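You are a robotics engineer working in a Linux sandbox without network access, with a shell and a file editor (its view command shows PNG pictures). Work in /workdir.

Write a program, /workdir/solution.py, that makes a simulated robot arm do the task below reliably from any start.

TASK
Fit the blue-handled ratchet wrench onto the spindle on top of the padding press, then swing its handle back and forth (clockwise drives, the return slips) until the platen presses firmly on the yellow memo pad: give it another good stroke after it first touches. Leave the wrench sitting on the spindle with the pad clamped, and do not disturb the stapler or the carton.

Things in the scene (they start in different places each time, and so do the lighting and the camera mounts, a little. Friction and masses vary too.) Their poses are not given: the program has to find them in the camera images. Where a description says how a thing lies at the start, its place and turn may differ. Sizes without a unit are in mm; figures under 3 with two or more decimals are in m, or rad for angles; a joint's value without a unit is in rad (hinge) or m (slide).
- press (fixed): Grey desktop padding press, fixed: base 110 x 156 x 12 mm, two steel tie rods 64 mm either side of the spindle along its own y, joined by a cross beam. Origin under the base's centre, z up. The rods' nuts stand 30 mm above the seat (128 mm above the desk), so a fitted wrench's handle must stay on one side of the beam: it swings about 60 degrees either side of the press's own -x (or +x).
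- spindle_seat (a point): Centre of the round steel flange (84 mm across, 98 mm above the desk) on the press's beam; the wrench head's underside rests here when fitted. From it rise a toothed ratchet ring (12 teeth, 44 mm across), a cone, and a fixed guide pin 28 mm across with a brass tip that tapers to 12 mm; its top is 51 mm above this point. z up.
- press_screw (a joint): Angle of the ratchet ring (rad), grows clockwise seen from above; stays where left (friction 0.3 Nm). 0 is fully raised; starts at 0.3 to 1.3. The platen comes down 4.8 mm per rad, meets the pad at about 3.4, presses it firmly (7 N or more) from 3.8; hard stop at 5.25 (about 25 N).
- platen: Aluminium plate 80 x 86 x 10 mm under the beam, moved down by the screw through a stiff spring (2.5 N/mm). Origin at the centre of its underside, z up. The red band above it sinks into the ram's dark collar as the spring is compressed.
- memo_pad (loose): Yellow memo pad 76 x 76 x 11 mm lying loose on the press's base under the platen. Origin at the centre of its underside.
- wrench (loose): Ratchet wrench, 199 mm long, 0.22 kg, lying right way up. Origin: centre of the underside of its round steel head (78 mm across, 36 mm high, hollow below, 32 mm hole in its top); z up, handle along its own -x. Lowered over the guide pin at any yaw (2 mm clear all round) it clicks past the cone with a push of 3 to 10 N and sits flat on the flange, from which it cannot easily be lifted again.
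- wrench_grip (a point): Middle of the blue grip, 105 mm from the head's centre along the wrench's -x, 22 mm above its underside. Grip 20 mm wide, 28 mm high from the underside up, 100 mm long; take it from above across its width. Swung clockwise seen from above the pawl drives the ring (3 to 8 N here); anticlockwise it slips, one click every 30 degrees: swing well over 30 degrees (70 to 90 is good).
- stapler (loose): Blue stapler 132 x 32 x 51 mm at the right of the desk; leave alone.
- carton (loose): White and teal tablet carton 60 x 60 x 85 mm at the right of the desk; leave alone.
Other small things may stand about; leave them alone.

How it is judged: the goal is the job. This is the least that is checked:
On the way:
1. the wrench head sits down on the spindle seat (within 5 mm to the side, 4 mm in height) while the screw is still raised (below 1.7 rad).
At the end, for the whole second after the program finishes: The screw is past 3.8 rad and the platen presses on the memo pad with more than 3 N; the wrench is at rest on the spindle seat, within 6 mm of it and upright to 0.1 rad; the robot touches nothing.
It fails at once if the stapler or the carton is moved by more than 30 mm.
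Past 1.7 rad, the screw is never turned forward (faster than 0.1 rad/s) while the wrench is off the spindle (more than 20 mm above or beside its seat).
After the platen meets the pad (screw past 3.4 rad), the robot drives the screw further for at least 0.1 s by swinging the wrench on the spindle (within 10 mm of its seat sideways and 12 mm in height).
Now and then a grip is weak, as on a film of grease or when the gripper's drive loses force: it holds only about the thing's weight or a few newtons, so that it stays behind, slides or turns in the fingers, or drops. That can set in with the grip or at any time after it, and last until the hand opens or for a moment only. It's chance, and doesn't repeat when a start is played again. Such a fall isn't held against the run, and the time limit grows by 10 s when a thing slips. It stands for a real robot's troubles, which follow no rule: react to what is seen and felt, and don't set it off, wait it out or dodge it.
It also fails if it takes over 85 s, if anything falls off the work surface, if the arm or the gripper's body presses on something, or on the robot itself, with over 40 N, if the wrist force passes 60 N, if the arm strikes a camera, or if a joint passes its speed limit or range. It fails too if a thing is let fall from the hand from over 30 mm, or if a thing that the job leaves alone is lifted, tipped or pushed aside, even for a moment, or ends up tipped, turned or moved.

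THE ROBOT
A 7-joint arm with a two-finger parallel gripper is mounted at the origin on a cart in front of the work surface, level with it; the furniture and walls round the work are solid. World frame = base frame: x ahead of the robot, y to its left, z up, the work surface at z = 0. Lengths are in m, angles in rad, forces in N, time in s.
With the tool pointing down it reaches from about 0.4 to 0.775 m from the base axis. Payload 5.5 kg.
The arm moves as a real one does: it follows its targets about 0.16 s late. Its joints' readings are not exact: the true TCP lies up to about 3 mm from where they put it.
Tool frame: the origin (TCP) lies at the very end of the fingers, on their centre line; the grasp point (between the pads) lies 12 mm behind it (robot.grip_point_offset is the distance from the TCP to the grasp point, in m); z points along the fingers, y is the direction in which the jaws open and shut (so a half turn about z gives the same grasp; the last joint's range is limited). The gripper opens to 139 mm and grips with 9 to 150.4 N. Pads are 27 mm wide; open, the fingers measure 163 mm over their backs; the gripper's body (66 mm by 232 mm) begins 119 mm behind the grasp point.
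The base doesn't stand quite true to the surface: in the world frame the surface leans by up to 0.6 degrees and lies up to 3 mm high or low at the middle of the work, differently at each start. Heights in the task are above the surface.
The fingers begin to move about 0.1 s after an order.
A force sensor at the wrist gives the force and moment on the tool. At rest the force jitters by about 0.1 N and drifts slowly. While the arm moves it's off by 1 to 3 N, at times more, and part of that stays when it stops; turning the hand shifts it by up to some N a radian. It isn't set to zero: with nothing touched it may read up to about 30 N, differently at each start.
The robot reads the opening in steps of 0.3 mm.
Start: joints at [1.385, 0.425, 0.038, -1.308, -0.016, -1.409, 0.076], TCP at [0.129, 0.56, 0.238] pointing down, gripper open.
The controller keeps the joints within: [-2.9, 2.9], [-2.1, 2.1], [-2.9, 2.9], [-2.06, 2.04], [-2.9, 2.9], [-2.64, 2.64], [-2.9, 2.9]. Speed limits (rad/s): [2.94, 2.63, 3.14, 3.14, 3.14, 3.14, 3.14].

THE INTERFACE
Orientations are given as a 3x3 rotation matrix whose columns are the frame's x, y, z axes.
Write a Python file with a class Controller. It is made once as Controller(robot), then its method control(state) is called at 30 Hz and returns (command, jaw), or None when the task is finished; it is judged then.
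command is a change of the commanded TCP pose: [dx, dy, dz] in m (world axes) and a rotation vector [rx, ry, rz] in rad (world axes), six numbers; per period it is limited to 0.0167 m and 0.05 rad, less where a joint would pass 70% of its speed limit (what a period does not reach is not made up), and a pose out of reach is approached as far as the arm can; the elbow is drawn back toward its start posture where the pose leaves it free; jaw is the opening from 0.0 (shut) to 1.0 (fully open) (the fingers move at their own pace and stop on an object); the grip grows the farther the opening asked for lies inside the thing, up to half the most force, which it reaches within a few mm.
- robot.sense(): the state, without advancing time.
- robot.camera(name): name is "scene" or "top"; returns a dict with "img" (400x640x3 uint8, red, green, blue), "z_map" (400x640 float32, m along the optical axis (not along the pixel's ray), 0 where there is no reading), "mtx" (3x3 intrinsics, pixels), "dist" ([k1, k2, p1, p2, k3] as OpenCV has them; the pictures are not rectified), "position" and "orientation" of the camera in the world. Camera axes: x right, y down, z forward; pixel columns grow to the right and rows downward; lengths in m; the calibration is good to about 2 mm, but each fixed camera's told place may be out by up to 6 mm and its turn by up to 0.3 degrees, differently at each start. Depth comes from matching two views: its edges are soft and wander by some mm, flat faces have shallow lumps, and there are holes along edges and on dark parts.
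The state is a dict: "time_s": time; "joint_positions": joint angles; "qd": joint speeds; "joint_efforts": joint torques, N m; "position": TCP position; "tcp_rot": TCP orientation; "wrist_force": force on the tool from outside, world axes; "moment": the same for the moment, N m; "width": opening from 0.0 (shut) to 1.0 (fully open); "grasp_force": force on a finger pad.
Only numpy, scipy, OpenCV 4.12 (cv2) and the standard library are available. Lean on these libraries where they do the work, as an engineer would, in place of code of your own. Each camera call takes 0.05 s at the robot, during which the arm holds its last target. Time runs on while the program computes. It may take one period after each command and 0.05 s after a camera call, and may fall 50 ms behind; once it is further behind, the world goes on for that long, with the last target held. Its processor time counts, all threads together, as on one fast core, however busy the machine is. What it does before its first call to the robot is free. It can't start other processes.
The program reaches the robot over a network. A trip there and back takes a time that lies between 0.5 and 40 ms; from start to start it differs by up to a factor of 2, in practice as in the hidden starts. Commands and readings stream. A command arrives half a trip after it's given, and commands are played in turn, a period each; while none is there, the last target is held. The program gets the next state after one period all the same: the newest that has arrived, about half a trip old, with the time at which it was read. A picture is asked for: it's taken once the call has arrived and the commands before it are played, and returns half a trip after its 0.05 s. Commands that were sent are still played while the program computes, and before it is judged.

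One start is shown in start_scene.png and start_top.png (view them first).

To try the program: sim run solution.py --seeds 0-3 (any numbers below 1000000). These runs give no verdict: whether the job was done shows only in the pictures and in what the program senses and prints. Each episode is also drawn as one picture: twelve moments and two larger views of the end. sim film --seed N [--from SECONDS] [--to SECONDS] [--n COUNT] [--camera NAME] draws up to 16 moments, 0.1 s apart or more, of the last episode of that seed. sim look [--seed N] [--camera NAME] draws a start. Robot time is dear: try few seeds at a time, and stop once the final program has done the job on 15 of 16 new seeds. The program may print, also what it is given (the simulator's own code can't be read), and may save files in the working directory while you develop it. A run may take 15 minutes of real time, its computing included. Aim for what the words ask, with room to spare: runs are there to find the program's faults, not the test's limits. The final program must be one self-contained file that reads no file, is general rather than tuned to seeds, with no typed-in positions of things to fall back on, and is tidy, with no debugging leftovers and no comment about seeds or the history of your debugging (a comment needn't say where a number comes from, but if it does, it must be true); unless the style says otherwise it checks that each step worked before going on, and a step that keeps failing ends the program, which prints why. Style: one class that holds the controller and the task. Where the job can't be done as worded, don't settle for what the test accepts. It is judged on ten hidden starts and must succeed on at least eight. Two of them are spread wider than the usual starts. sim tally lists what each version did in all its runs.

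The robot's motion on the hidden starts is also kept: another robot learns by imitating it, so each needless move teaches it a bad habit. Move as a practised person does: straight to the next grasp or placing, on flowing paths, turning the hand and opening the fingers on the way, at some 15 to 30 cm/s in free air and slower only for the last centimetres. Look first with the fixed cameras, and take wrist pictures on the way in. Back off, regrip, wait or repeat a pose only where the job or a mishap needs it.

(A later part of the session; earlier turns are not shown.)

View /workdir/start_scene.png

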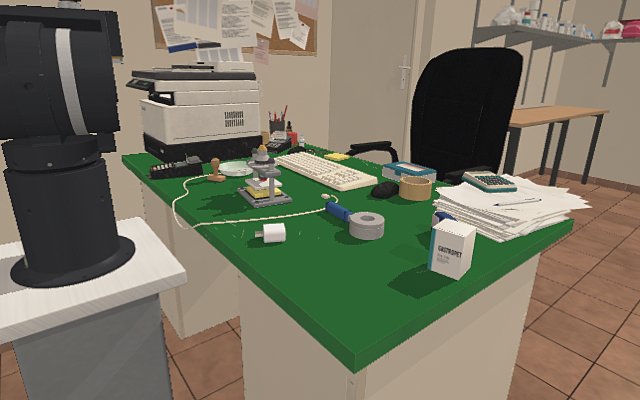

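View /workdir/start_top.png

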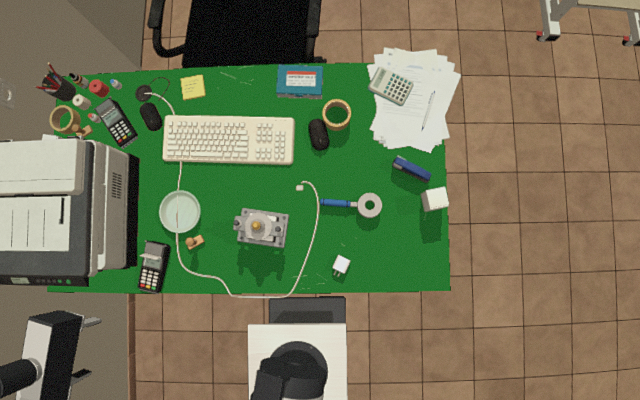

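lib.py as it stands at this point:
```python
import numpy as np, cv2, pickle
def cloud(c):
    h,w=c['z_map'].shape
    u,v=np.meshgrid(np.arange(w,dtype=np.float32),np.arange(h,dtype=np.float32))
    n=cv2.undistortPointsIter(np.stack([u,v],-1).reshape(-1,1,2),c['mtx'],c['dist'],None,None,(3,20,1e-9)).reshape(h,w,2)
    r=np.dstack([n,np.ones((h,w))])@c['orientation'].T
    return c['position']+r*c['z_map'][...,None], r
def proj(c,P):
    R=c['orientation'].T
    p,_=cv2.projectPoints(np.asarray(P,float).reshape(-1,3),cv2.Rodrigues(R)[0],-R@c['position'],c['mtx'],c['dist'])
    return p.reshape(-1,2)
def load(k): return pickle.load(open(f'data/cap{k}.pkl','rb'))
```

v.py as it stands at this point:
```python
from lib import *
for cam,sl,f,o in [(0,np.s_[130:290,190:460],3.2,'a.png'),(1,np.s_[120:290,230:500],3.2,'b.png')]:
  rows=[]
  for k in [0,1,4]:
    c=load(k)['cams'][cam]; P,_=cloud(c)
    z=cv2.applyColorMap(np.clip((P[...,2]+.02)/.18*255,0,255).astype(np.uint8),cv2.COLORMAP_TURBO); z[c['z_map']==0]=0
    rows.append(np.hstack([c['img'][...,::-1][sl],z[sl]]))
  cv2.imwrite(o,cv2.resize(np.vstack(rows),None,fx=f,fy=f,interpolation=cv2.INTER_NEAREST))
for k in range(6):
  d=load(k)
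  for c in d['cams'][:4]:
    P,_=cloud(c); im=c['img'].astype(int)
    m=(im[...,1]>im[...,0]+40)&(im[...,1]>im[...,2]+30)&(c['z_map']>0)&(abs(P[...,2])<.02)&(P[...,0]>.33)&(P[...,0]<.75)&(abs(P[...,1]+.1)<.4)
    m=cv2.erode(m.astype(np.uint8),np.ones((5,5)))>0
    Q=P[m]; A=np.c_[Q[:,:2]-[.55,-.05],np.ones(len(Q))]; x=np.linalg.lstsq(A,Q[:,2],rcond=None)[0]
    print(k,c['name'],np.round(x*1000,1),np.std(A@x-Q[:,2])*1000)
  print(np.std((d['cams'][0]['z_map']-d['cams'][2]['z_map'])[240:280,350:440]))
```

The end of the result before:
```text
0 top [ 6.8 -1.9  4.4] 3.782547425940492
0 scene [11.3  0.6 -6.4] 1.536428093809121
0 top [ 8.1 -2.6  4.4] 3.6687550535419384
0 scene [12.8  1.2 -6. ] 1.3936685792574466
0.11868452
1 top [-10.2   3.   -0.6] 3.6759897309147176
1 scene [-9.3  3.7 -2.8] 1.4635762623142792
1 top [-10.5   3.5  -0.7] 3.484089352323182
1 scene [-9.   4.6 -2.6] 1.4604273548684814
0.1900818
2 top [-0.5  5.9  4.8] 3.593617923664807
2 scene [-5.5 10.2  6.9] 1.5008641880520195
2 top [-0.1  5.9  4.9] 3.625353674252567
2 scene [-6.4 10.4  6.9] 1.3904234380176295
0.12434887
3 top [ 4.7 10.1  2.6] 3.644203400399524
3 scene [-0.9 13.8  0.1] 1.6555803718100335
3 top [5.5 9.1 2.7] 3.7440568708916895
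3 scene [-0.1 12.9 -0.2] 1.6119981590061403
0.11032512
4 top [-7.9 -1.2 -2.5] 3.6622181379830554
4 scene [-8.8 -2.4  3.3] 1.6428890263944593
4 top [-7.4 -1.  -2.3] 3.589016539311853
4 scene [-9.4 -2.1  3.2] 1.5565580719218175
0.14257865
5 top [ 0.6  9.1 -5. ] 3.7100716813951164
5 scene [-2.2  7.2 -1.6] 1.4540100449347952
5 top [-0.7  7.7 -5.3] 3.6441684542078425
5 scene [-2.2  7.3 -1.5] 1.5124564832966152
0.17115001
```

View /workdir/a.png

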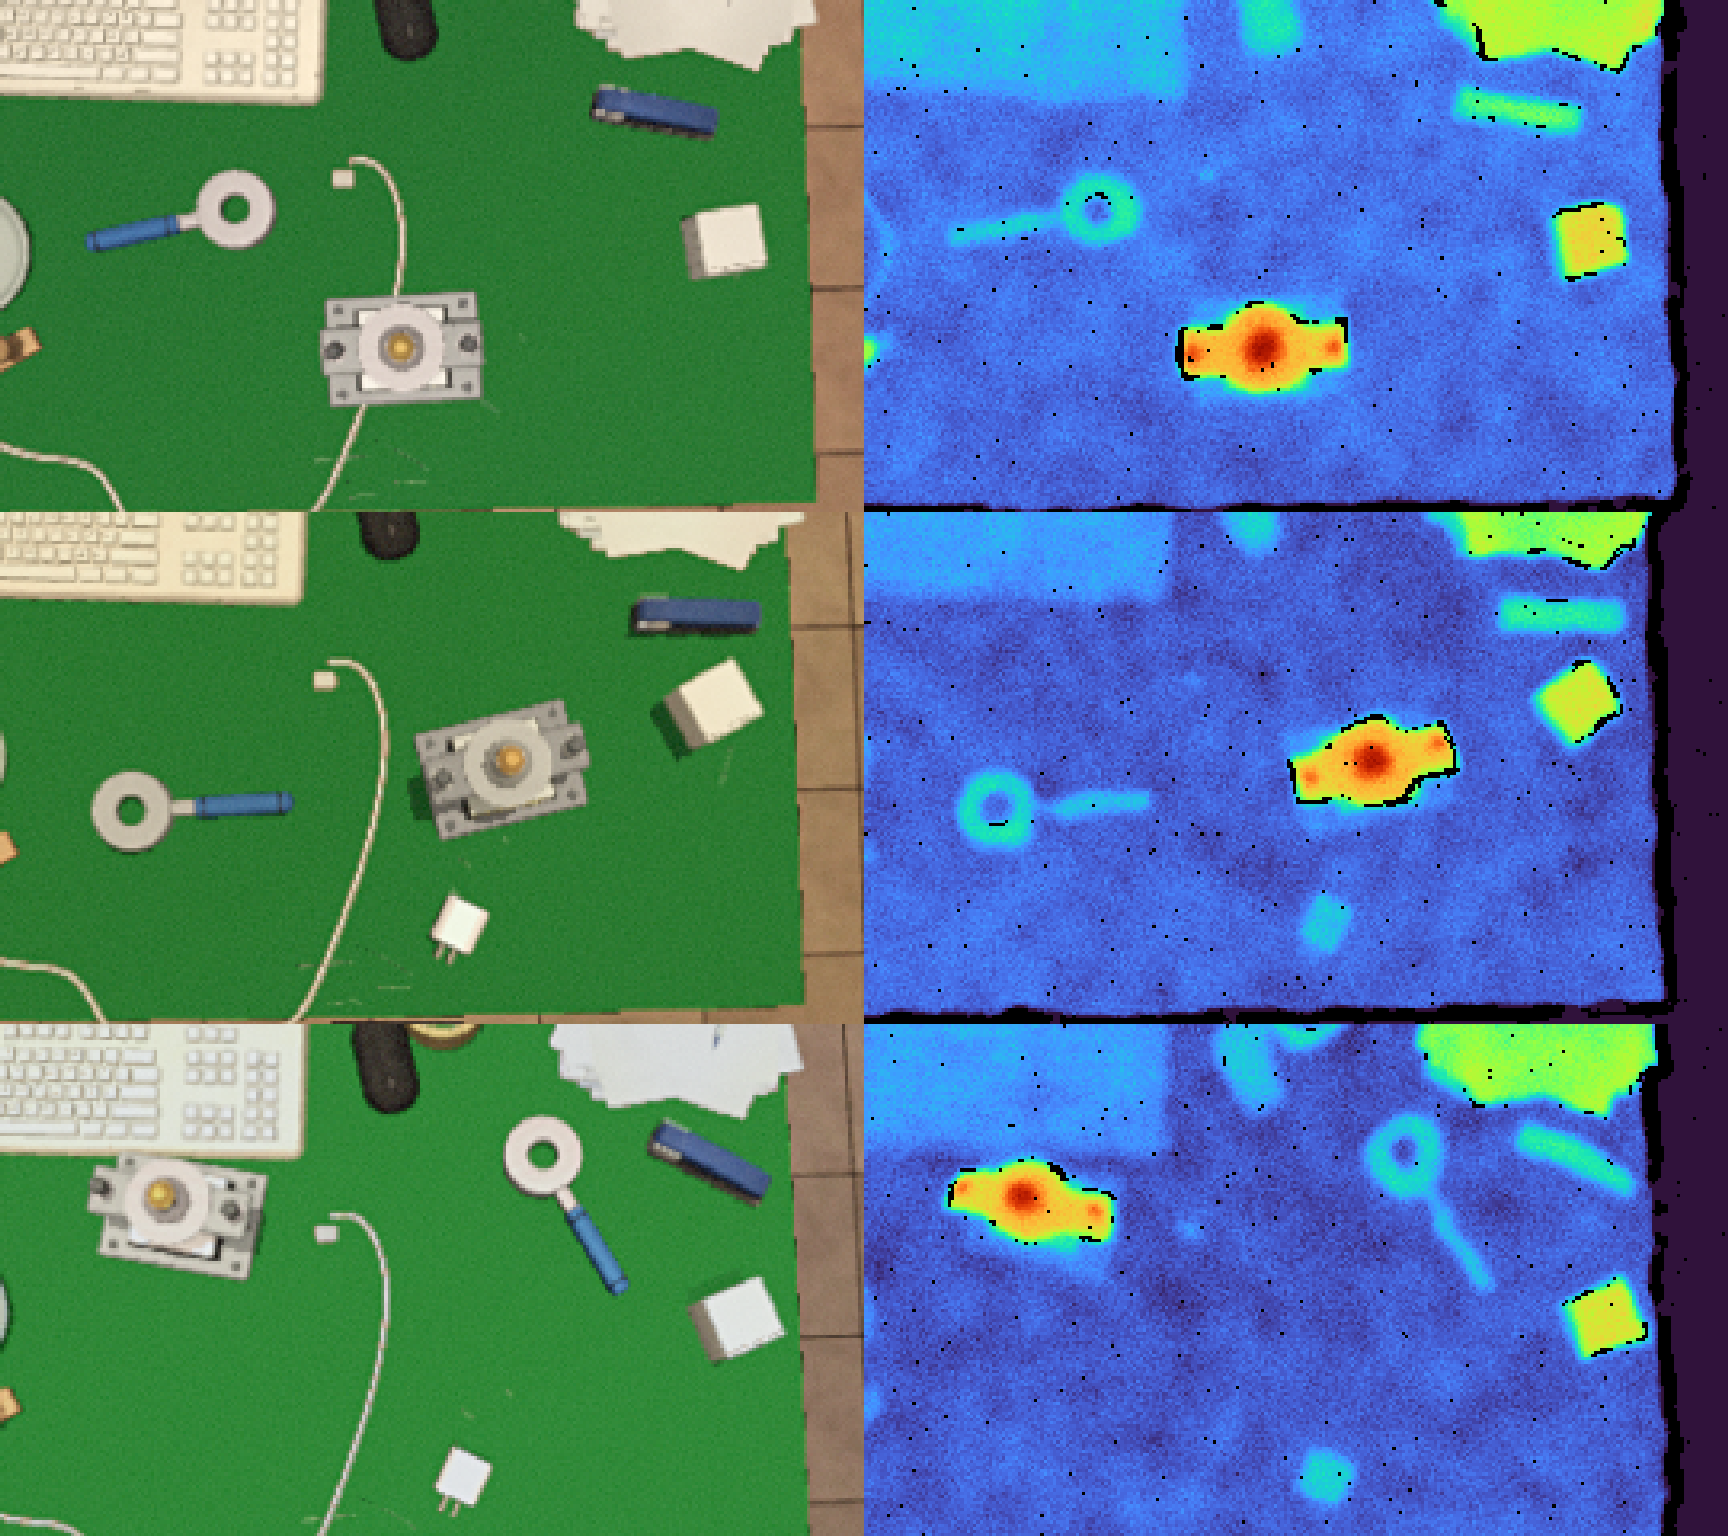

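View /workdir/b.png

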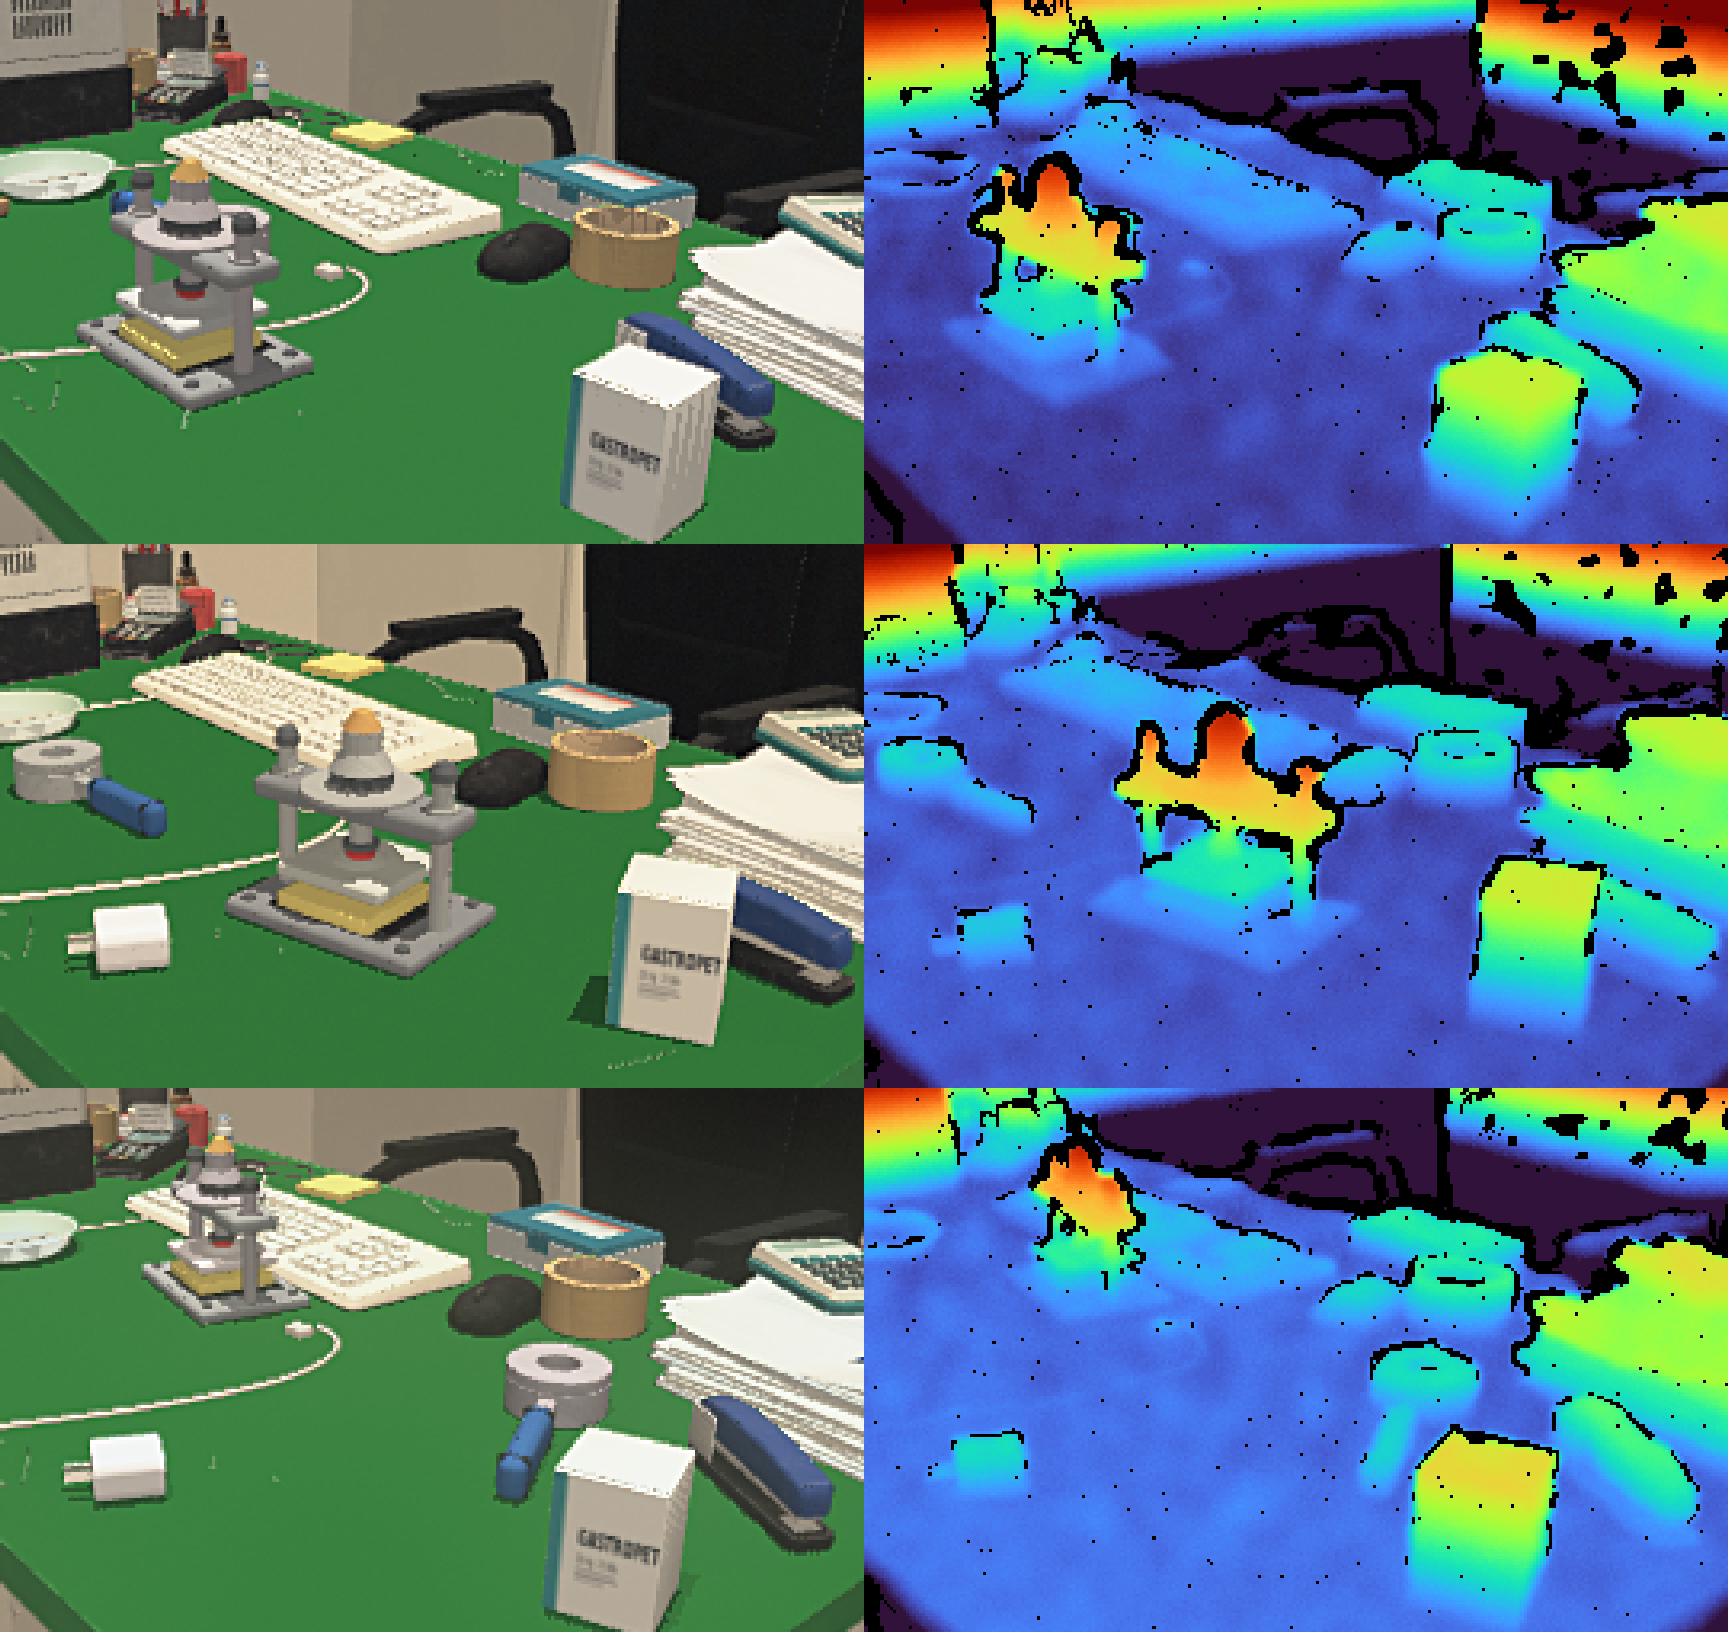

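```bash
cd /workdir; cat > v.py <<'E'
from lib import *
d=load(0)
c=d['cams'][0]; P,_=cloud(c); P=P[c['z_map']>0]
H=np.full((300,400),-1.)
i=((1.0-P[:,0])/.004).astype(int); j=((0.9-P[:,1])/.004).astype(int); ok=(i>=0)&(i<300)&(j>=0)&(j<400)
np.maximum.at(H,(i[ok],j[ok]),P[ok,2])
z=cv2.applyColorMap(np.clip((H+.02)/.5*255,0,255).astype(np.uint8),cv2.COLORMAP_TURBO); z[H<-.05]=0
z=cv2.resize(z,None,fx=3.5,fy=3.5,interpolation=cv2.INTER_NEAREST)
for x in np.arange(-.2,1.01,.1):
    r=int((1-x)/.004*3.5); cv2.line(z,(0,r),(1400,r),(128,128,128)); cv2.putText(z,f'{x:.1f}',(0,r),0,.5,(255,255,255))
for y in np.arange(-.7,.91,.1):
    r=int((.9-y)/.004*3.5); cv2.line(z,(r,0),(r,1400),(128,128,128)); cv2.putText(z,f'{y:.1f}',(r,20),0,.5,(255,255,255))
cv2.imwrite('a.png',z)
for k in range(3):
  d=load(k)
  Z=[c['z_map'][240:290,290:400].astype(float) for c in d['cams'][1::2]]
  from scipy.ndimage import median_filter,gaussian_filter
  Z=[gaussian_filter(median_filter(z,3),3) for z in Z]
  print('frame diff smooth',np.std(Z[0]-Z[1])*1e3,np.std(Z[0]-Z[2])*1e3, np.mean(Z[0]-Z[1])*1e3)
  v,u=np.mgrid[240:290,290:400]; A=np.c_[u.ravel(),v.ravel(),np.ones(u.size)]
  for z in Z+[np.mean(Z,0)]:
    m=np.zeros(z.shape,bool); m[8:-8,8:-8]=1; m=m.ravel()
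    x=np.linalg.lstsq(A[m],1/z.ravel()[m],rcond=None)[0]; print(np.std(1/(A[m]@x)-z.ravel()[m])*1e3,z.mean())
E
python3 v.py
```

View /workdir/a.png

```text
frame diff smooth 1.5562838140833468 1.6574117544378366 -0.41544006087563384
2.0028120240920413 0.7429562167904594
1.6701017992371103 0.743371656851335
1.3999912869699298 0.7428595231121237
1.4862603710755204 0.7430624655846394
frame diff smooth 1.2404367194985324 1.3877303954322386 -0.07242809642444824
3.407795180640413 0.7142601683139801
3.41346867345779 0.7143325964104046
3.7838370291524055 0.7142409831502222
3.454659600472214 0.7142779159582022
frame diff smooth 1.501735488852681 1.4629823609972545 0.2946484197269785
1.8670764680087073 0.7010084695382551
1.5339457370476848 0.7007138211185282
1.6628310931771697 0.7016903106190941
1.516817198986454 0.7011375337586259
```

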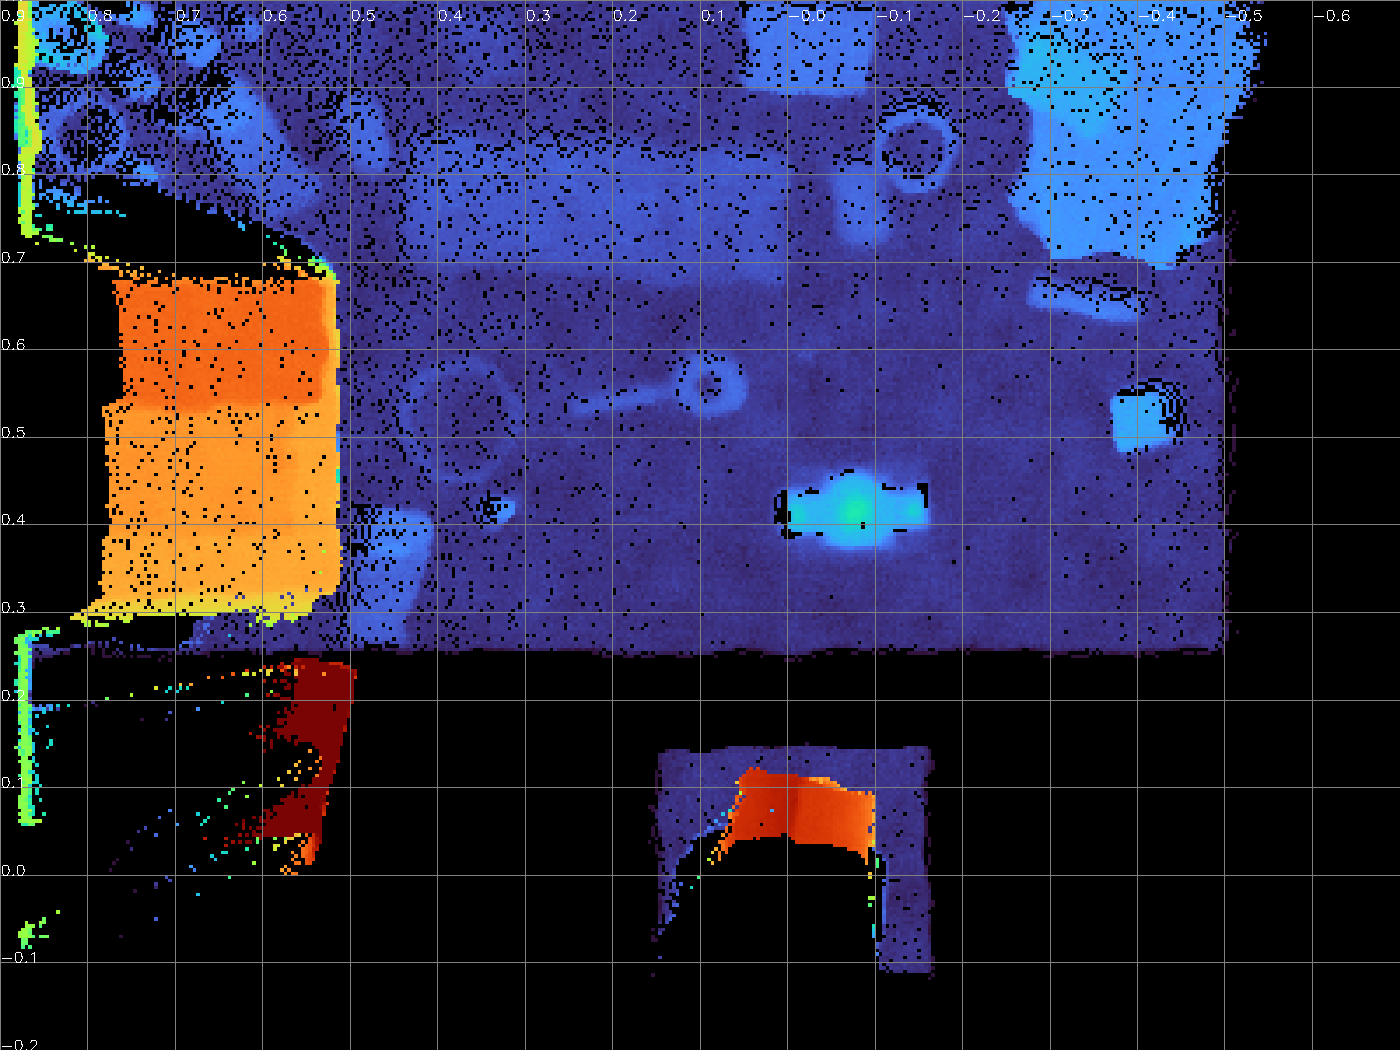

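```bash
cd /workdir; cat > ex.py <<'E'
import numpy as np, pickle
from scipy.spatial.transform import Rotation as Ro
class Controller:
    def __init__(s, robot):
        s.r=robot; s.st=robot.sense(); s.p=s.st['position'].copy(); s.yaw=np.arctan2(s.st['tcp_rot'][1,0],s.st['tcp_rot'][0,0]); s.log=[]; s.g=s.run(); s.jaw=1.;s.pics=[]
    def mv(s,p,yaw,T):
        p0,y0=s.p.copy(),s.yaw; n=int(T*30)
        for i in range(1,n+1):
            u=i/n; u=u*u*(3-2*u)
            q=p0+(np.array(p)-p0)*u; y=y0+(yaw-y0)*u
            c=np.r_[q-s.p,0,0,y-s.yaw]; s.p=q; s.yaw=y
            yield c
    def run(s):
        yield from s.mv([.25,.38,.25],1.,1.3)
        s.jaw=.4
        yield from s.mv([.5,0.1,.25],0.2,2)
        yield from s.mv([.5,0.1,.25],0.2,.7)
        s.pics+= [s.r.camera('top'),s.r.camera('scene')]
        yield from s.mv([.5,0.1,.25],0.2+3.2,3.5)
        yield from s.mv([.5,0.1,.25],0.2+3.2,1)
        s.pics+= [s.r.camera('top'),s.r.camera('scene')]
        yield from s.mv([.5,0.1,.25],0.2,3.5)
        yield from s.mv([.5,0.1,.25],0.2,1)
        yield from s.mv([.32,0.2,.12],0.2,1.5)
        yield from s.mv([.26,0.17,.12],0.2,1)
        yield from s.mv([.26,0.17,.12],0.2,.7)
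        yield from s.mv([.5,0.2,.2],0.2,1.5)
        yield from s.mv([.78,0.1,.2],-.5,2)
        yield from s.mv([.78,0.1,.2],-.5,.7)
    def control(s,st):
        s.st=st; s.log.append((st,s.p.copy(),s.yaw))
        c=next(s.g,None)
        if c is None:
            pickle.dump((s.log,s.pics),open('data/ex.pkl','wb')); return None
        return c,s.jaw
E
sim run ex.py --seeds 1; cat > v.py <<'E'
from lib import *
np.set_printoptions(precision=3,suppress=True,linewidth=220)
L,pics=pickle.load(open('data/ex.pkl','rb'))
f0=L[0][0]['wrist_force'];m0=L[0][0]['moment']
for st,p,y in L[::8]:
    R=st['tcp_rot']
    print(f"{st['time_s']:.2f}",p,(st['position']-p)*1e3,f"{y:.2f} {np.arctan2(R[1,0],R[0,0]):.2f}",R[:2,2],st['joint_positions'].round(2),(st['wrist_force']-f0).round(1),st['moment']-m0,round(st['width'],2))
cv2.imwrite('a.png',np.vstack([np.hstack([c['img'] for c in pics[:2]]),np.hstack([c['img'] for c in pics[2:]])])[...,::-1])
E
python3 v.py
```

View /workdir/a.png

```text
seed 1: ran (21.95 s)
  peaks (forces smoothed over 0.04 s; joint_speed as a share of its limit): {'wrist_N': 2.63, 'joint_speed': 0.67}
seed 1 drawn, picture: /workdir/pics/film_7_1.png
1 run
0.00 [0.129 0.56  0.238] [0. 0. 0.] 1.35 1.35 [-0. -0.] [ 1.38  0.42  0.04 -1.31 -0.02 -1.41  0.08] [0. 0. 0.] [0. 0. 0.] 1.0
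0.27 [0.142 0.541 0.24 ] [-10.802  15.148  -1.376] 1.31 1.34 [-0.001 -0.001] [ 1.38  0.42  0.03 -1.32 -0.01 -1.41  0.08] [-0.5  1.5 -0.6] [ 0.107  0.112 -0.005] 1.0
0.53 [0.173 0.494 0.243] [-18.873  28.511  -1.424] 1.22 1.27 [0. 0.] [ 1.36  0.37 -0.01 -1.39  0.   -1.39  0.08] [-2.3  2.3  1.1] [ 0.057  0.036 -0.003] 1.0
0.80 [0.21  0.44  0.246] [-20.672  31.973  -0.756] 1.11 1.17 [0.001 0.001] [ 1.31  0.3  -0.07 -1.47  0.02 -1.36  0.07] [-1.1 -1.1  0.2] [ 0.004  0.032 -0.016] 1.0
1.07 [0.24  0.395 0.249] [-15.498  24.362  -0.589] 1.03 1.08 [0.001 0.001] [ 1.26  0.25 -0.12 -1.54  0.03 -1.35  0.05] [-2.2 -1.2  0.2] [-0.054 -0.023 -0.027] 1.0
1.33 [0.25 0.38 0.25] [-3.731  6.308 -0.151] 1.00 1.01 [0. 0.] [ 1.21  0.22 -0.16 -1.58  0.03 -1.35  0.04] [ 0.2 -1.6  0.7] [-0.104 -0.031 -0.04 ] 1.0
1.60 [0.265 0.363 0.25 ] [-11.4    12.855  -0.506] 0.95 0.99 [-0.001 -0.001] [ 1.19  0.21 -0.16 -1.59  0.04 -1.35  0.04] [-2.6  1.7 -1.3] [ 0.088  0.129 -0.029] 0.68
1.87 [0.299 0.325 0.25 ] [-20.797  23.701   0.028] 0.84 0.91 [-0.  0.] [ 1.14  0.2  -0.19 -1.6   0.04 -1.34  0.03] [-2.6  0.3  3.3] [ 0.054  0.092 -0.055] 0.4
2.13 [0.344 0.275 0.25 ] [-26.793  30.439   0.702] 0.70 0.79 [0.001 0.001] [ 1.05  0.2  -0.24 -1.6   0.05 -1.34  0.02] [-4.2  2.  -0.4] [ 0.064  0.072 -0.053] 0.4
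2.40 [0.394 0.219 0.25 ] [-28.492  33.127   0.936] 0.54 0.63 [0.003 0.003] [ 0.93  0.22 -0.29 -1.59  0.06 -1.34 -0.  ] [-2.1 -1.7  1.8] [ 0.041  0.04  -0.072] 0.4
2.67 [0.441 0.166 0.25 ] [-26.393  30.388   0.826] 0.39 0.48 [0.003 0.002] [ 0.78  0.26 -0.32 -1.54  0.09 -1.35 -0.03] [-3.3 -0.3  2.3] [ 0.016  0.03  -0.071] 0.4
2.93 [0.478 0.125 0.25 ] [-20.171  22.532   0.543] 0.27 0.34 [0.003 0.001] [ 0.64  0.32 -0.34 -1.48  0.1  -1.36 -0.04] [-4.6 -0.8  1.1] [ 0.     0.028 -0.068] 0.4
3.20 [0.498 0.102 0.25 ] [-9.705  8.847  0.273] 0.21 0.24 [ 0.002 -0.001] [ 0.53  0.36 -0.33 -1.42  0.11 -1.38 -0.03] [-2.7 -0.9 -1.4] [-0.015  0.011 -0.087] 0.4
3.47 [0.5  0.1  0.25] [-0.702  0.266 -0.333] 0.20 0.20 [-0.     0.001] [ 0.48  0.37 -0.31 -1.4   0.11 -1.39 -0.02] [-4.4 -0.4  0.1] [ 0.016  0.045 -0.064] 0.4
3.73 [0.5  0.1  0.25] [0.208 0.895 0.213] 0.20 0.20 [0. 0.] [ 0.47  0.36 -0.28 -1.4   0.1  -1.39 -0.01] [-4.5  0.  -0.3] [ 0.061  0.065 -0.075] 0.4
4.00 [0.5  0.1  0.25] [-0.398  0.131  0.133] 0.20 0.20 [-0.001 -0.   ] [ 0.45  0.36 -0.26 -1.41  0.09 -1.39 -0.01] [-4.7  0.1 -0.3] [ 0.07   0.087 -0.075] 0.4
4.39 [0.5  0.1  0.25] [-0.067  0.091 -0.221] 0.25 0.21 [-0.001 -0.   ] [ 0.44  0.35 -0.23 -1.42  0.08 -1.39 -0.01] [-4.8 -0.1  0.2] [ 0.068  0.078 -0.077] 0.4
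4.66 [0.5  0.1  0.25] [0.058 0.015 0.042] 0.40 0.31 [-0.  0.] [ 0.41  0.34 -0.2  -1.42  0.07 -1.38 -0.1 ] [-3.5 -0.9 -0.1] [ 0.037  0.083 -0.073] 0.4
4.92 [0.5  0.1  0.25] [ 0.079 -0.023  0.079] 0.63 0.49 [-0.  0.] [ 0.38  0.33 -0.15 -1.43  0.05 -1.38 -0.26] [-3.8 -0.6 -0.7] [ 0.047  0.076 -0.067] 0.4
5.19 [0.5  0.1  0.25] [ 0.088 -0.037  0.104] 0.91 0.74 [-0.  0.] [ 0.35  0.31 -0.1  -1.45  0.03 -1.38 -0.5 ] [-2.2 -0.9  1. ] [ 0.033  0.049 -0.056] 0.4
5.46 [0.5  0.1  0.25] [ 0.084 -0.053  0.13 ] 1.24 1.04 [0. 0.] [ 0.31  0.3  -0.05 -1.46  0.02 -1.38 -0.79] [-1.1 -0.6 -0.1] [ 0.     0.039 -0.017] 0.4
5.72 [0.5  0.1  0.25] [ 0.101 -0.051  0.147] 1.59 1.38 [0. 0.] [ 0.27  0.29 -0.   -1.47  0.   -1.38 -1.11] [-0.1  0.6 -0.7] [0.01  0.001 0.006] 0.4
5.99 [0.5  0.1  0.25] [ 0.114 -0.111  0.171] 1.96 1.74 [0. 0.] [ 0.24  0.28  0.05 -1.49 -0.01 -1.38 -1.46] [-0.1  0.3  0.1] [-0.004 -0.024  0.041] 0.4
6.26 [0.5  0.1  0.25] [ 0.14  -0.105  0.185] 2.32 2.10 [0. 0.] [ 0.2   0.27  0.09 -1.5  -0.02 -1.38 -1.81] [2.  3.7 1. ] [-0.004 -0.026  0.095] 0.4
6.53 [0.5  0.1  0.25] [ 0.125 -0.136  0.188] 2.65 2.45 [0. 0.] [ 0.18  0.26  0.12 -1.51 -0.03 -1.38 -2.15] [2.  4.  0.1] [ 0.032 -0.07   0.101] 0.4
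6.79 [0.5  0.1  0.25] [ 0.125 -0.145  0.19 ] 2.94 2.77 [0. 0.] [ 0.16  0.26  0.15 -1.51 -0.04 -1.37 -2.46] [ 0.5  5.7 -1.1] [ 0.018 -0.092  0.142] 0.4
7.06 [0.5  0.1  0.25] [ 0.087 -0.074  0.11 ] 3.18 3.04 [ 0. -0.] [ 0.14  0.25  0.17 -1.52 -0.04 -1.37 -2.73] [ 0.7  6.2 -0.5] [ 0.053 -0.106  0.166] 0.4
7.33 [0.5  0.1  0.25] [-1.514  4.762 -2.506] 3.33 -3.04 [-0.006  0.002] [-0.04  0.22  0.4  -1.58 -0.08 -1.37 -2.88] [-0.9  7.1 -0.4] [ 0.174 -0.074  0.179] 0.4
7.59 [0.5  0.1  0.25] [0.683 0.877 0.976] 3.40 -2.93 [0.001 0.003] [-0.47  0.15  0.91 -1.69 -0.12 -1.36 -2.9 ] [-0.8  7.3 -0.2] [ 0.097 -0.085  0.159] 0.4
7.86 [0.5  0.1  0.25] [ 0.788 -2.674  0.414] 3.40 -2.90 [ 0.001 -0.   ] [-0.62  0.13  1.08 -1.72 -0.12 -1.36 -2.9 ] [-0.7  7.1 -0.3] [ 0.045 -0.093  0.156] 0.4
8.12 [0.5  0.1  0.25] [0.015 0.72  0.144] 3.40 -2.90 [0. 0.] [-0.62  0.13  1.08 -1.72 -0.12 -1.36 -2.9 ] [-0.3  7.4  0.1] [ 0.111 -0.09   0.156] 0.4
8.39 [0.5  0.1  0.25] [-0.074  1.181  0.13 ] 3.40 -2.90 [0. 0.] [-0.62  0.13  1.09 -1.72 -0.12 -1.36 -2.9 ] [-0.6  7.4  0.2] [ 0.108 -0.102  0.163] 0.4
8.78 [0.5  0.1  0.25] [ 0.095  0.284 -0.049] 3.40 -2.90 [-0.     0.001] [-0.62  0.13  1.09 -1.72 -0.12 -1.36 -2.9 ] [-0.7  7.4  0. ] [ 0.061 -0.097  0.162] 0.4
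9.04 [0.5  0.1  0.25] [ 0.096  0.117 -0.129] 3.33 -2.92 [-0.     0.001] [-0.62  0.13  1.09 -1.72 -0.12 -1.36 -2.88] [-0.3  7.2 -0.3] [ 0.09  -0.09   0.169] 0.4
9.31 [0.5  0.1  0.25] [-0.527 -0.489 -0.66 ] 3.18 -3.02 [-0.002 -0.   ] [-0.61  0.13  1.07 -1.72 -0.12 -1.36 -2.77] [ 0.1  7.5 -0.3] [ 0.081 -0.074  0.158] 0.4
9.57 [0.5  0.1  0.25] [-0.045 -1.17  -0.507] 2.94 3.07 [-0.001 -0.   ] [-0.56  0.14  1.02 -1.71 -0.12 -1.36 -2.6 ] [0.7 7.7 1. ] [ 0.046 -0.103  0.145] 0.4
9.84 [0.5  0.1  0.25] [ 0.528 -0.661 -0.559] 2.65 2.81 [ 0.001 -0.   ] [-0.46  0.15  0.9  -1.69 -0.12 -1.36 -2.36] [1.4 5.2 0.9] [ 0.046 -0.084  0.12 ] 0.4
10.11 [0.5  0.1  0.25] [ 0.735 -0.341 -0.604] 2.32 2.50 [0.002 0.   ] [-0.37  0.16  0.78 -1.67 -0.12 -1.36 -2.07] [2.1 4.5 0.6] [ 0.01  -0.067  0.113] 0.4
10.38 [0.5  0.1  0.25] [ 0.722 -0.331 -0.618] 1.96 2.16 [ 0.002 -0.   ] [-0.27  0.17  0.67 -1.64 -0.11 -1.36 -1.75] [2.4 2.7 0.3] [ 0.014 -0.046  0.08 ] 0.4
10.64 [0.5  0.1  0.25] [ 0.71  -0.358 -0.651] 1.59 1.80 [ 0.002 -0.   ] [-0.19  0.19  0.57 -1.62 -0.1  -1.36 -1.4 ] [ 1.4  0.8 -0.7] [-0.002 -0.011  0.043] 0.4
10.91 [0.5  0.1  0.25] [ 0.682 -0.355 -0.674] 1.24 1.44 [ 0.002 -0.001] [-0.11  0.2   0.48 -1.6  -0.09 -1.37 -1.06] [0.7 1.  0.8] [-0.004  0.03   0.016] 0.4
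11.18 [0.5  0.1  0.25] [ 0.687 -0.349 -0.687] 0.91 1.09 [ 0.002 -0.001] [-0.04  0.21  0.39 -1.58 -0.08 -1.37 -0.73] [-1.5 -0.7  0.5] [ 0.007  0.056 -0.029] 0.4
11.44 [0.5  0.1  0.25] [ 0.673 -0.355 -0.705] 0.63 0.78 [ 0.002 -0.001] [ 0.02  0.22  0.32 -1.56 -0.07 -1.37 -0.43] [-2.5 -1.8 -0.6] [ 0.02   0.069 -0.065] 0.4
11.71 [0.5  0.1  0.25] [ 0.669 -0.368 -0.728] 0.40 0.52 [ 0.002 -0.001] [ 0.07  0.24  0.26 -1.54 -0.06 -1.37 -0.18] [-3.4 -1.6 -0.4] [ 0.042  0.056 -0.084] 0.4
11.97 [0.5  0.1  0.25] [ 0.66  -0.373 -0.75 ] 0.25 0.32 [ 0.002 -0.002] [ 0.11  0.25  0.21 -1.53 -0.05 -1.37 -0.  ] [-3.7 -1.9  0.4] [ 0.047  0.064 -0.083] 0.4
12.24 [0.5  0.1  0.25] [ 0.541 -0.328 -0.708] 0.20 0.21 [ 0.001 -0.002] [ 0.14  0.25  0.17 -1.52 -0.05 -1.37  0.1 ] [-4.7  0.   0.3] [ 0.071  0.065 -0.075] 0.4
12.51 [0.5  0.1  0.25] [ 0.264  0.046 -0.21 ] 0.20 0.19 [ 0.001 -0.001] [ 0.16  0.26  0.15 -1.51 -0.04 -1.37  0.12] [-4.8 -0.2  0.5] [ 0.063  0.073 -0.082] 0.4
12.78 [0.5  0.1  0.25] [ 0.156  0.16  -0.113] 0.20 0.19 [ 0.    -0.001] [ 0.17  0.26  0.13 -1.51 -0.04 -1.37  0.12] [-4.8 -0.1  0.3] [ 0.065  0.071 -0.071] 0.4
13.04 [0.5  0.1  0.25] [ 0.137  0.206 -0.095] 0.20 0.19 [ 0.    -0.001] [ 0.18  0.26  0.12 -1.51 -0.03 -1.37  0.11] [-4.7 -0.1  0.3] [ 0.064  0.052 -0.072] 0.4
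13.31 [0.499 0.101 0.249] [ 1.141 -0.348  0.655] 0.20 0.19 [ 0.    -0.001] [ 0.19  0.27  0.1  -1.5  -0.03 -1.37  0.11] [-4.5 -0.1  0.3] [ 0.057  0.049 -0.067] 0.4
13.57 [0.477 0.113 0.234] [14.736 -8.416  8.973] 0.20 0.19 [-0.003 -0.002] [ 0.21  0.26  0.09 -1.53 -0.02 -1.36  0.12] [-3.8 -1.2  0.5] [ 0.009 -0.018 -0.087] 0.4
13.84 [0.437 0.135 0.204] [ 25.    -13.602  17.533] 0.20 0.19 [-0.001 -0.001] [ 0.28  0.22  0.07 -1.64 -0.02 -1.28  0.17] [-3.4 -0.6 -0.9] [ 0.054  0.033 -0.073] 0.4
14.11 [0.389 0.162 0.17 ] [ 28.193 -15.028  20.249] 0.20 0.19 [-0.    -0.001] [ 0.37  0.17  0.06 -1.78 -0.01 -1.18  0.25] [-4.  -0.8  0.5] [ 0.057  0.059 -0.069] 0.4
14.38 [0.347 0.185 0.14 ] [ 23.998 -12.619  17.596] 0.20 0.19 [-0.    -0.001] [ 0.48  0.14  0.05 -1.92 -0.01 -1.08  0.35] [-5.5 -0.3  1.1] [ 0.072  0.11  -0.089] 0.4
14.64 [0.322 0.199 0.122] [12.647 -6.56   9.98 ] 0.20 0.19 [0.001 0.   ] [ 0.6   0.13  0.02 -2.01 -0.   -1.    0.43] [-5.   0.4  0.2] [ 0.103  0.135 -0.069] 0.4
14.91 [0.316 0.198 0.12 ] [4.204 2.576 1.149] 0.20 0.19 [ 0.001 -0.   ] [ 0.7   0.14 -0.05 -2.03  0.01 -0.97  0.46] [-4.6  0.4  0.1] [ 0.139  0.092 -0.075] 0.4
15.18 [0.296 0.188 0.12 ] [12.907  5.314 -0.24 ] 0.20 0.18 [-0.    -0.001] [ 0.8   0.14 -0.15 -2.04  0.03 -0.96  0.45] [-4.3 -0.3 -0.8] [ 0.062  0.034 -0.067] 0.4
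15.44 [0.273 0.176 0.12 ] [13.787  6.451  0.426] 0.20 0.18 [0.001 0.001] [ 1.03  0.15 -0.37 -2.05  0.07 -0.95  0.44] [-4.6 -0.7  0.8] [ 0.061  0.067 -0.053] 0.4
15.71 [0.26 0.17 0.12] [5.906 3.431 0.052] 0.20 0.19 [-0.  0.] [ 1.28  0.18 -0.61 -2.05  0.13 -0.95  0.41] [-5.6 -0.5 -0.5] [ 0.024  0.125 -0.063] 0.4
15.97 [0.26 0.17 0.12] [ 0.029  0.801 -0.077] 0.20 0.19 [ 0.    -0.001] [ 1.36  0.19 -0.7  -2.05  0.15 -0.95  0.4 ] [-4.8 -0.2 -0.1] [ 0.064  0.101 -0.078] 0.4
16.24 [0.26 0.17 0.12] [ 0.41  -0.039  0.056] 0.20 0.18 [0. 0.] [ 1.36  0.19 -0.7  -2.05  0.15 -0.95  0.4 ] [-4.8 -0.1  0. ] [ 0.057  0.066 -0.076] 0.4
16.51 [0.261 0.17  0.12 ] [-1.134 -0.199 -0.555] 0.20 0.19 [ 0.    -0.001] [ 1.36  0.19 -0.7  -2.05  0.15 -0.95  0.4 ] [-4.9 -0.4 -0.1] [ 0.073  0.072 -0.074] 0.4
16.77 [0.29  0.174 0.13 ] [-19.736  -1.424  -6.226] 0.20 0.19 [0.001 0.001] [ 1.33  0.21 -0.7  -2.03  0.16 -0.96  0.37] [-5.5 -0.4 -0.3] [ 0.048  0.204 -0.078] 0.4
17.04 [0.344 0.181 0.148] [-33.127  -3.522 -11.001] 0.20 0.19 [ 0.001 -0.001] [ 1.21  0.27 -0.67 -1.92  0.2  -1.02  0.27] [-5.3 -0.3 -0.4] [ 0.05   0.145 -0.067] 0.4
17.31 [0.408 0.188 0.169] [-37.139  -4.567 -12.919] 0.20 0.18 [ 0.001 -0.003] [ 1.04  0.35 -0.61 -1.76  0.22 -1.1   0.17] [-3.9 -0.9 -1.7] [ 0.055  0.083 -0.078] 0.4
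17.57 [0.464 0.195 0.188] [-31.597  -3.818 -11.462] 0.20 0.18 [ 0.001 -0.001] [ 0.88  0.42 -0.53 -1.58  0.22 -1.19  0.12] [-4.7  0.2 -0.3] [ 0.1    0.05  -0.064] 0.4
17.84 [0.497 0.2   0.199] [-16.384  -2.454  -7.204] 0.20 0.18 [-0.    -0.001] [ 0.76  0.48 -0.45 -1.44  0.21 -1.27  0.11] [-3.4  0.6  0.5] [ 0.066 -0.038 -0.069] 0.4
18.11 [0.506 0.198 0.2  ] [-6.139  1.19  -2.111] 0.19 0.18 [-0.001 -0.002] [ 0.71  0.49 -0.4  -1.39  0.19 -1.3   0.12] [-4.3  0.  -0. ] [ 0.082  0.066 -0.061] 0.4
18.38 [0.534 0.188 0.2  ] [-18.117   7.93    1.869] 0.12 0.15 [0.003 0.002] [ 0.66  0.5  -0.36 -1.35  0.18 -1.31  0.14] [-4.9 -0.4  0.8] [ 0.104  0.146 -0.058] 0.4
18.64 [0.579 0.172 0.2  ] [-27.348  10.329   0.191] 0.00 0.06 [ 0.001 -0.001] [ 0.57  0.56 -0.32 -1.27  0.17 -1.35  0.2 ] [-5.6 -0.4  0.6] [ 0.078  0.108 -0.069] 0.4
18.91 [0.633 0.152 0.2  ] [-31.979  11.793   0.21 ] -0.13 -0.07 [ 0.    -0.001] [ 0.47  0.63 -0.28 -1.13  0.16 -1.4   0.29] [-5.4 -0.4 -0.1] [ 0.095  0.089 -0.082] 0.4
19.18 [0.688 0.133 0.2  ] [-31.879  11.501   0.028] -0.27 -0.20 [ 0.    -0.002] [ 0.37  0.73 -0.22 -0.94  0.14 -1.48  0.4 ] [-7.7 -0.6 -0.3] [ 0.096  0.046 -0.06 ] 0.4
19.44 [0.736 0.116 0.2  ] [-27.011   9.495  -0.133] -0.39 -0.34 [-0.    -0.002] [ 0.28  0.84 -0.14 -0.72  0.11 -1.59  0.52] [-5.3  0.5  0.5] [ 0.105  0.024 -0.067] 0.4
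19.71 [0.769 0.104 0.2  ] [-17.364   5.731  -0.304] -0.47 -0.44 [-0.001 -0.002] [ 0.21  0.97 -0.05 -0.46  0.04 -1.72  0.62] [-6.8  0.2  0.7] [ 0.106  0.015 -0.074] 0.4
19.98 [0.78 0.1  0.2 ] [-2.894 -0.138 -0.065] -0.50 -0.50 [-0.    -0.004] [ 0.17  1.1   0.06 -0.17 -0.06 -1.88  0.68] [-6.8  1.8  2.3] [ 0.124  0.027 -0.054] 0.4
20.24 [0.78 0.1  0.2 ] [-1.03  -0.71  -6.405] -0.50 -0.51 [-0.009 -0.001] [ 0.16  1.13  0.18 -0.1  -0.17 -1.92  0.7 ] [-6.9  2.4 -0.5] [ 0.105  0.106 -0.063] 0.4
20.51 [0.78 0.1  0.2 ] [ 0.194 -0.202  1.687] -0.50 -0.51 [ 0.002 -0.001] [ 0.16  1.09  0.23 -0.14 -0.22 -1.91  0.7 ] [-6.2  2.1  0.3] [ 0.124  0.068 -0.053] 0.4
```

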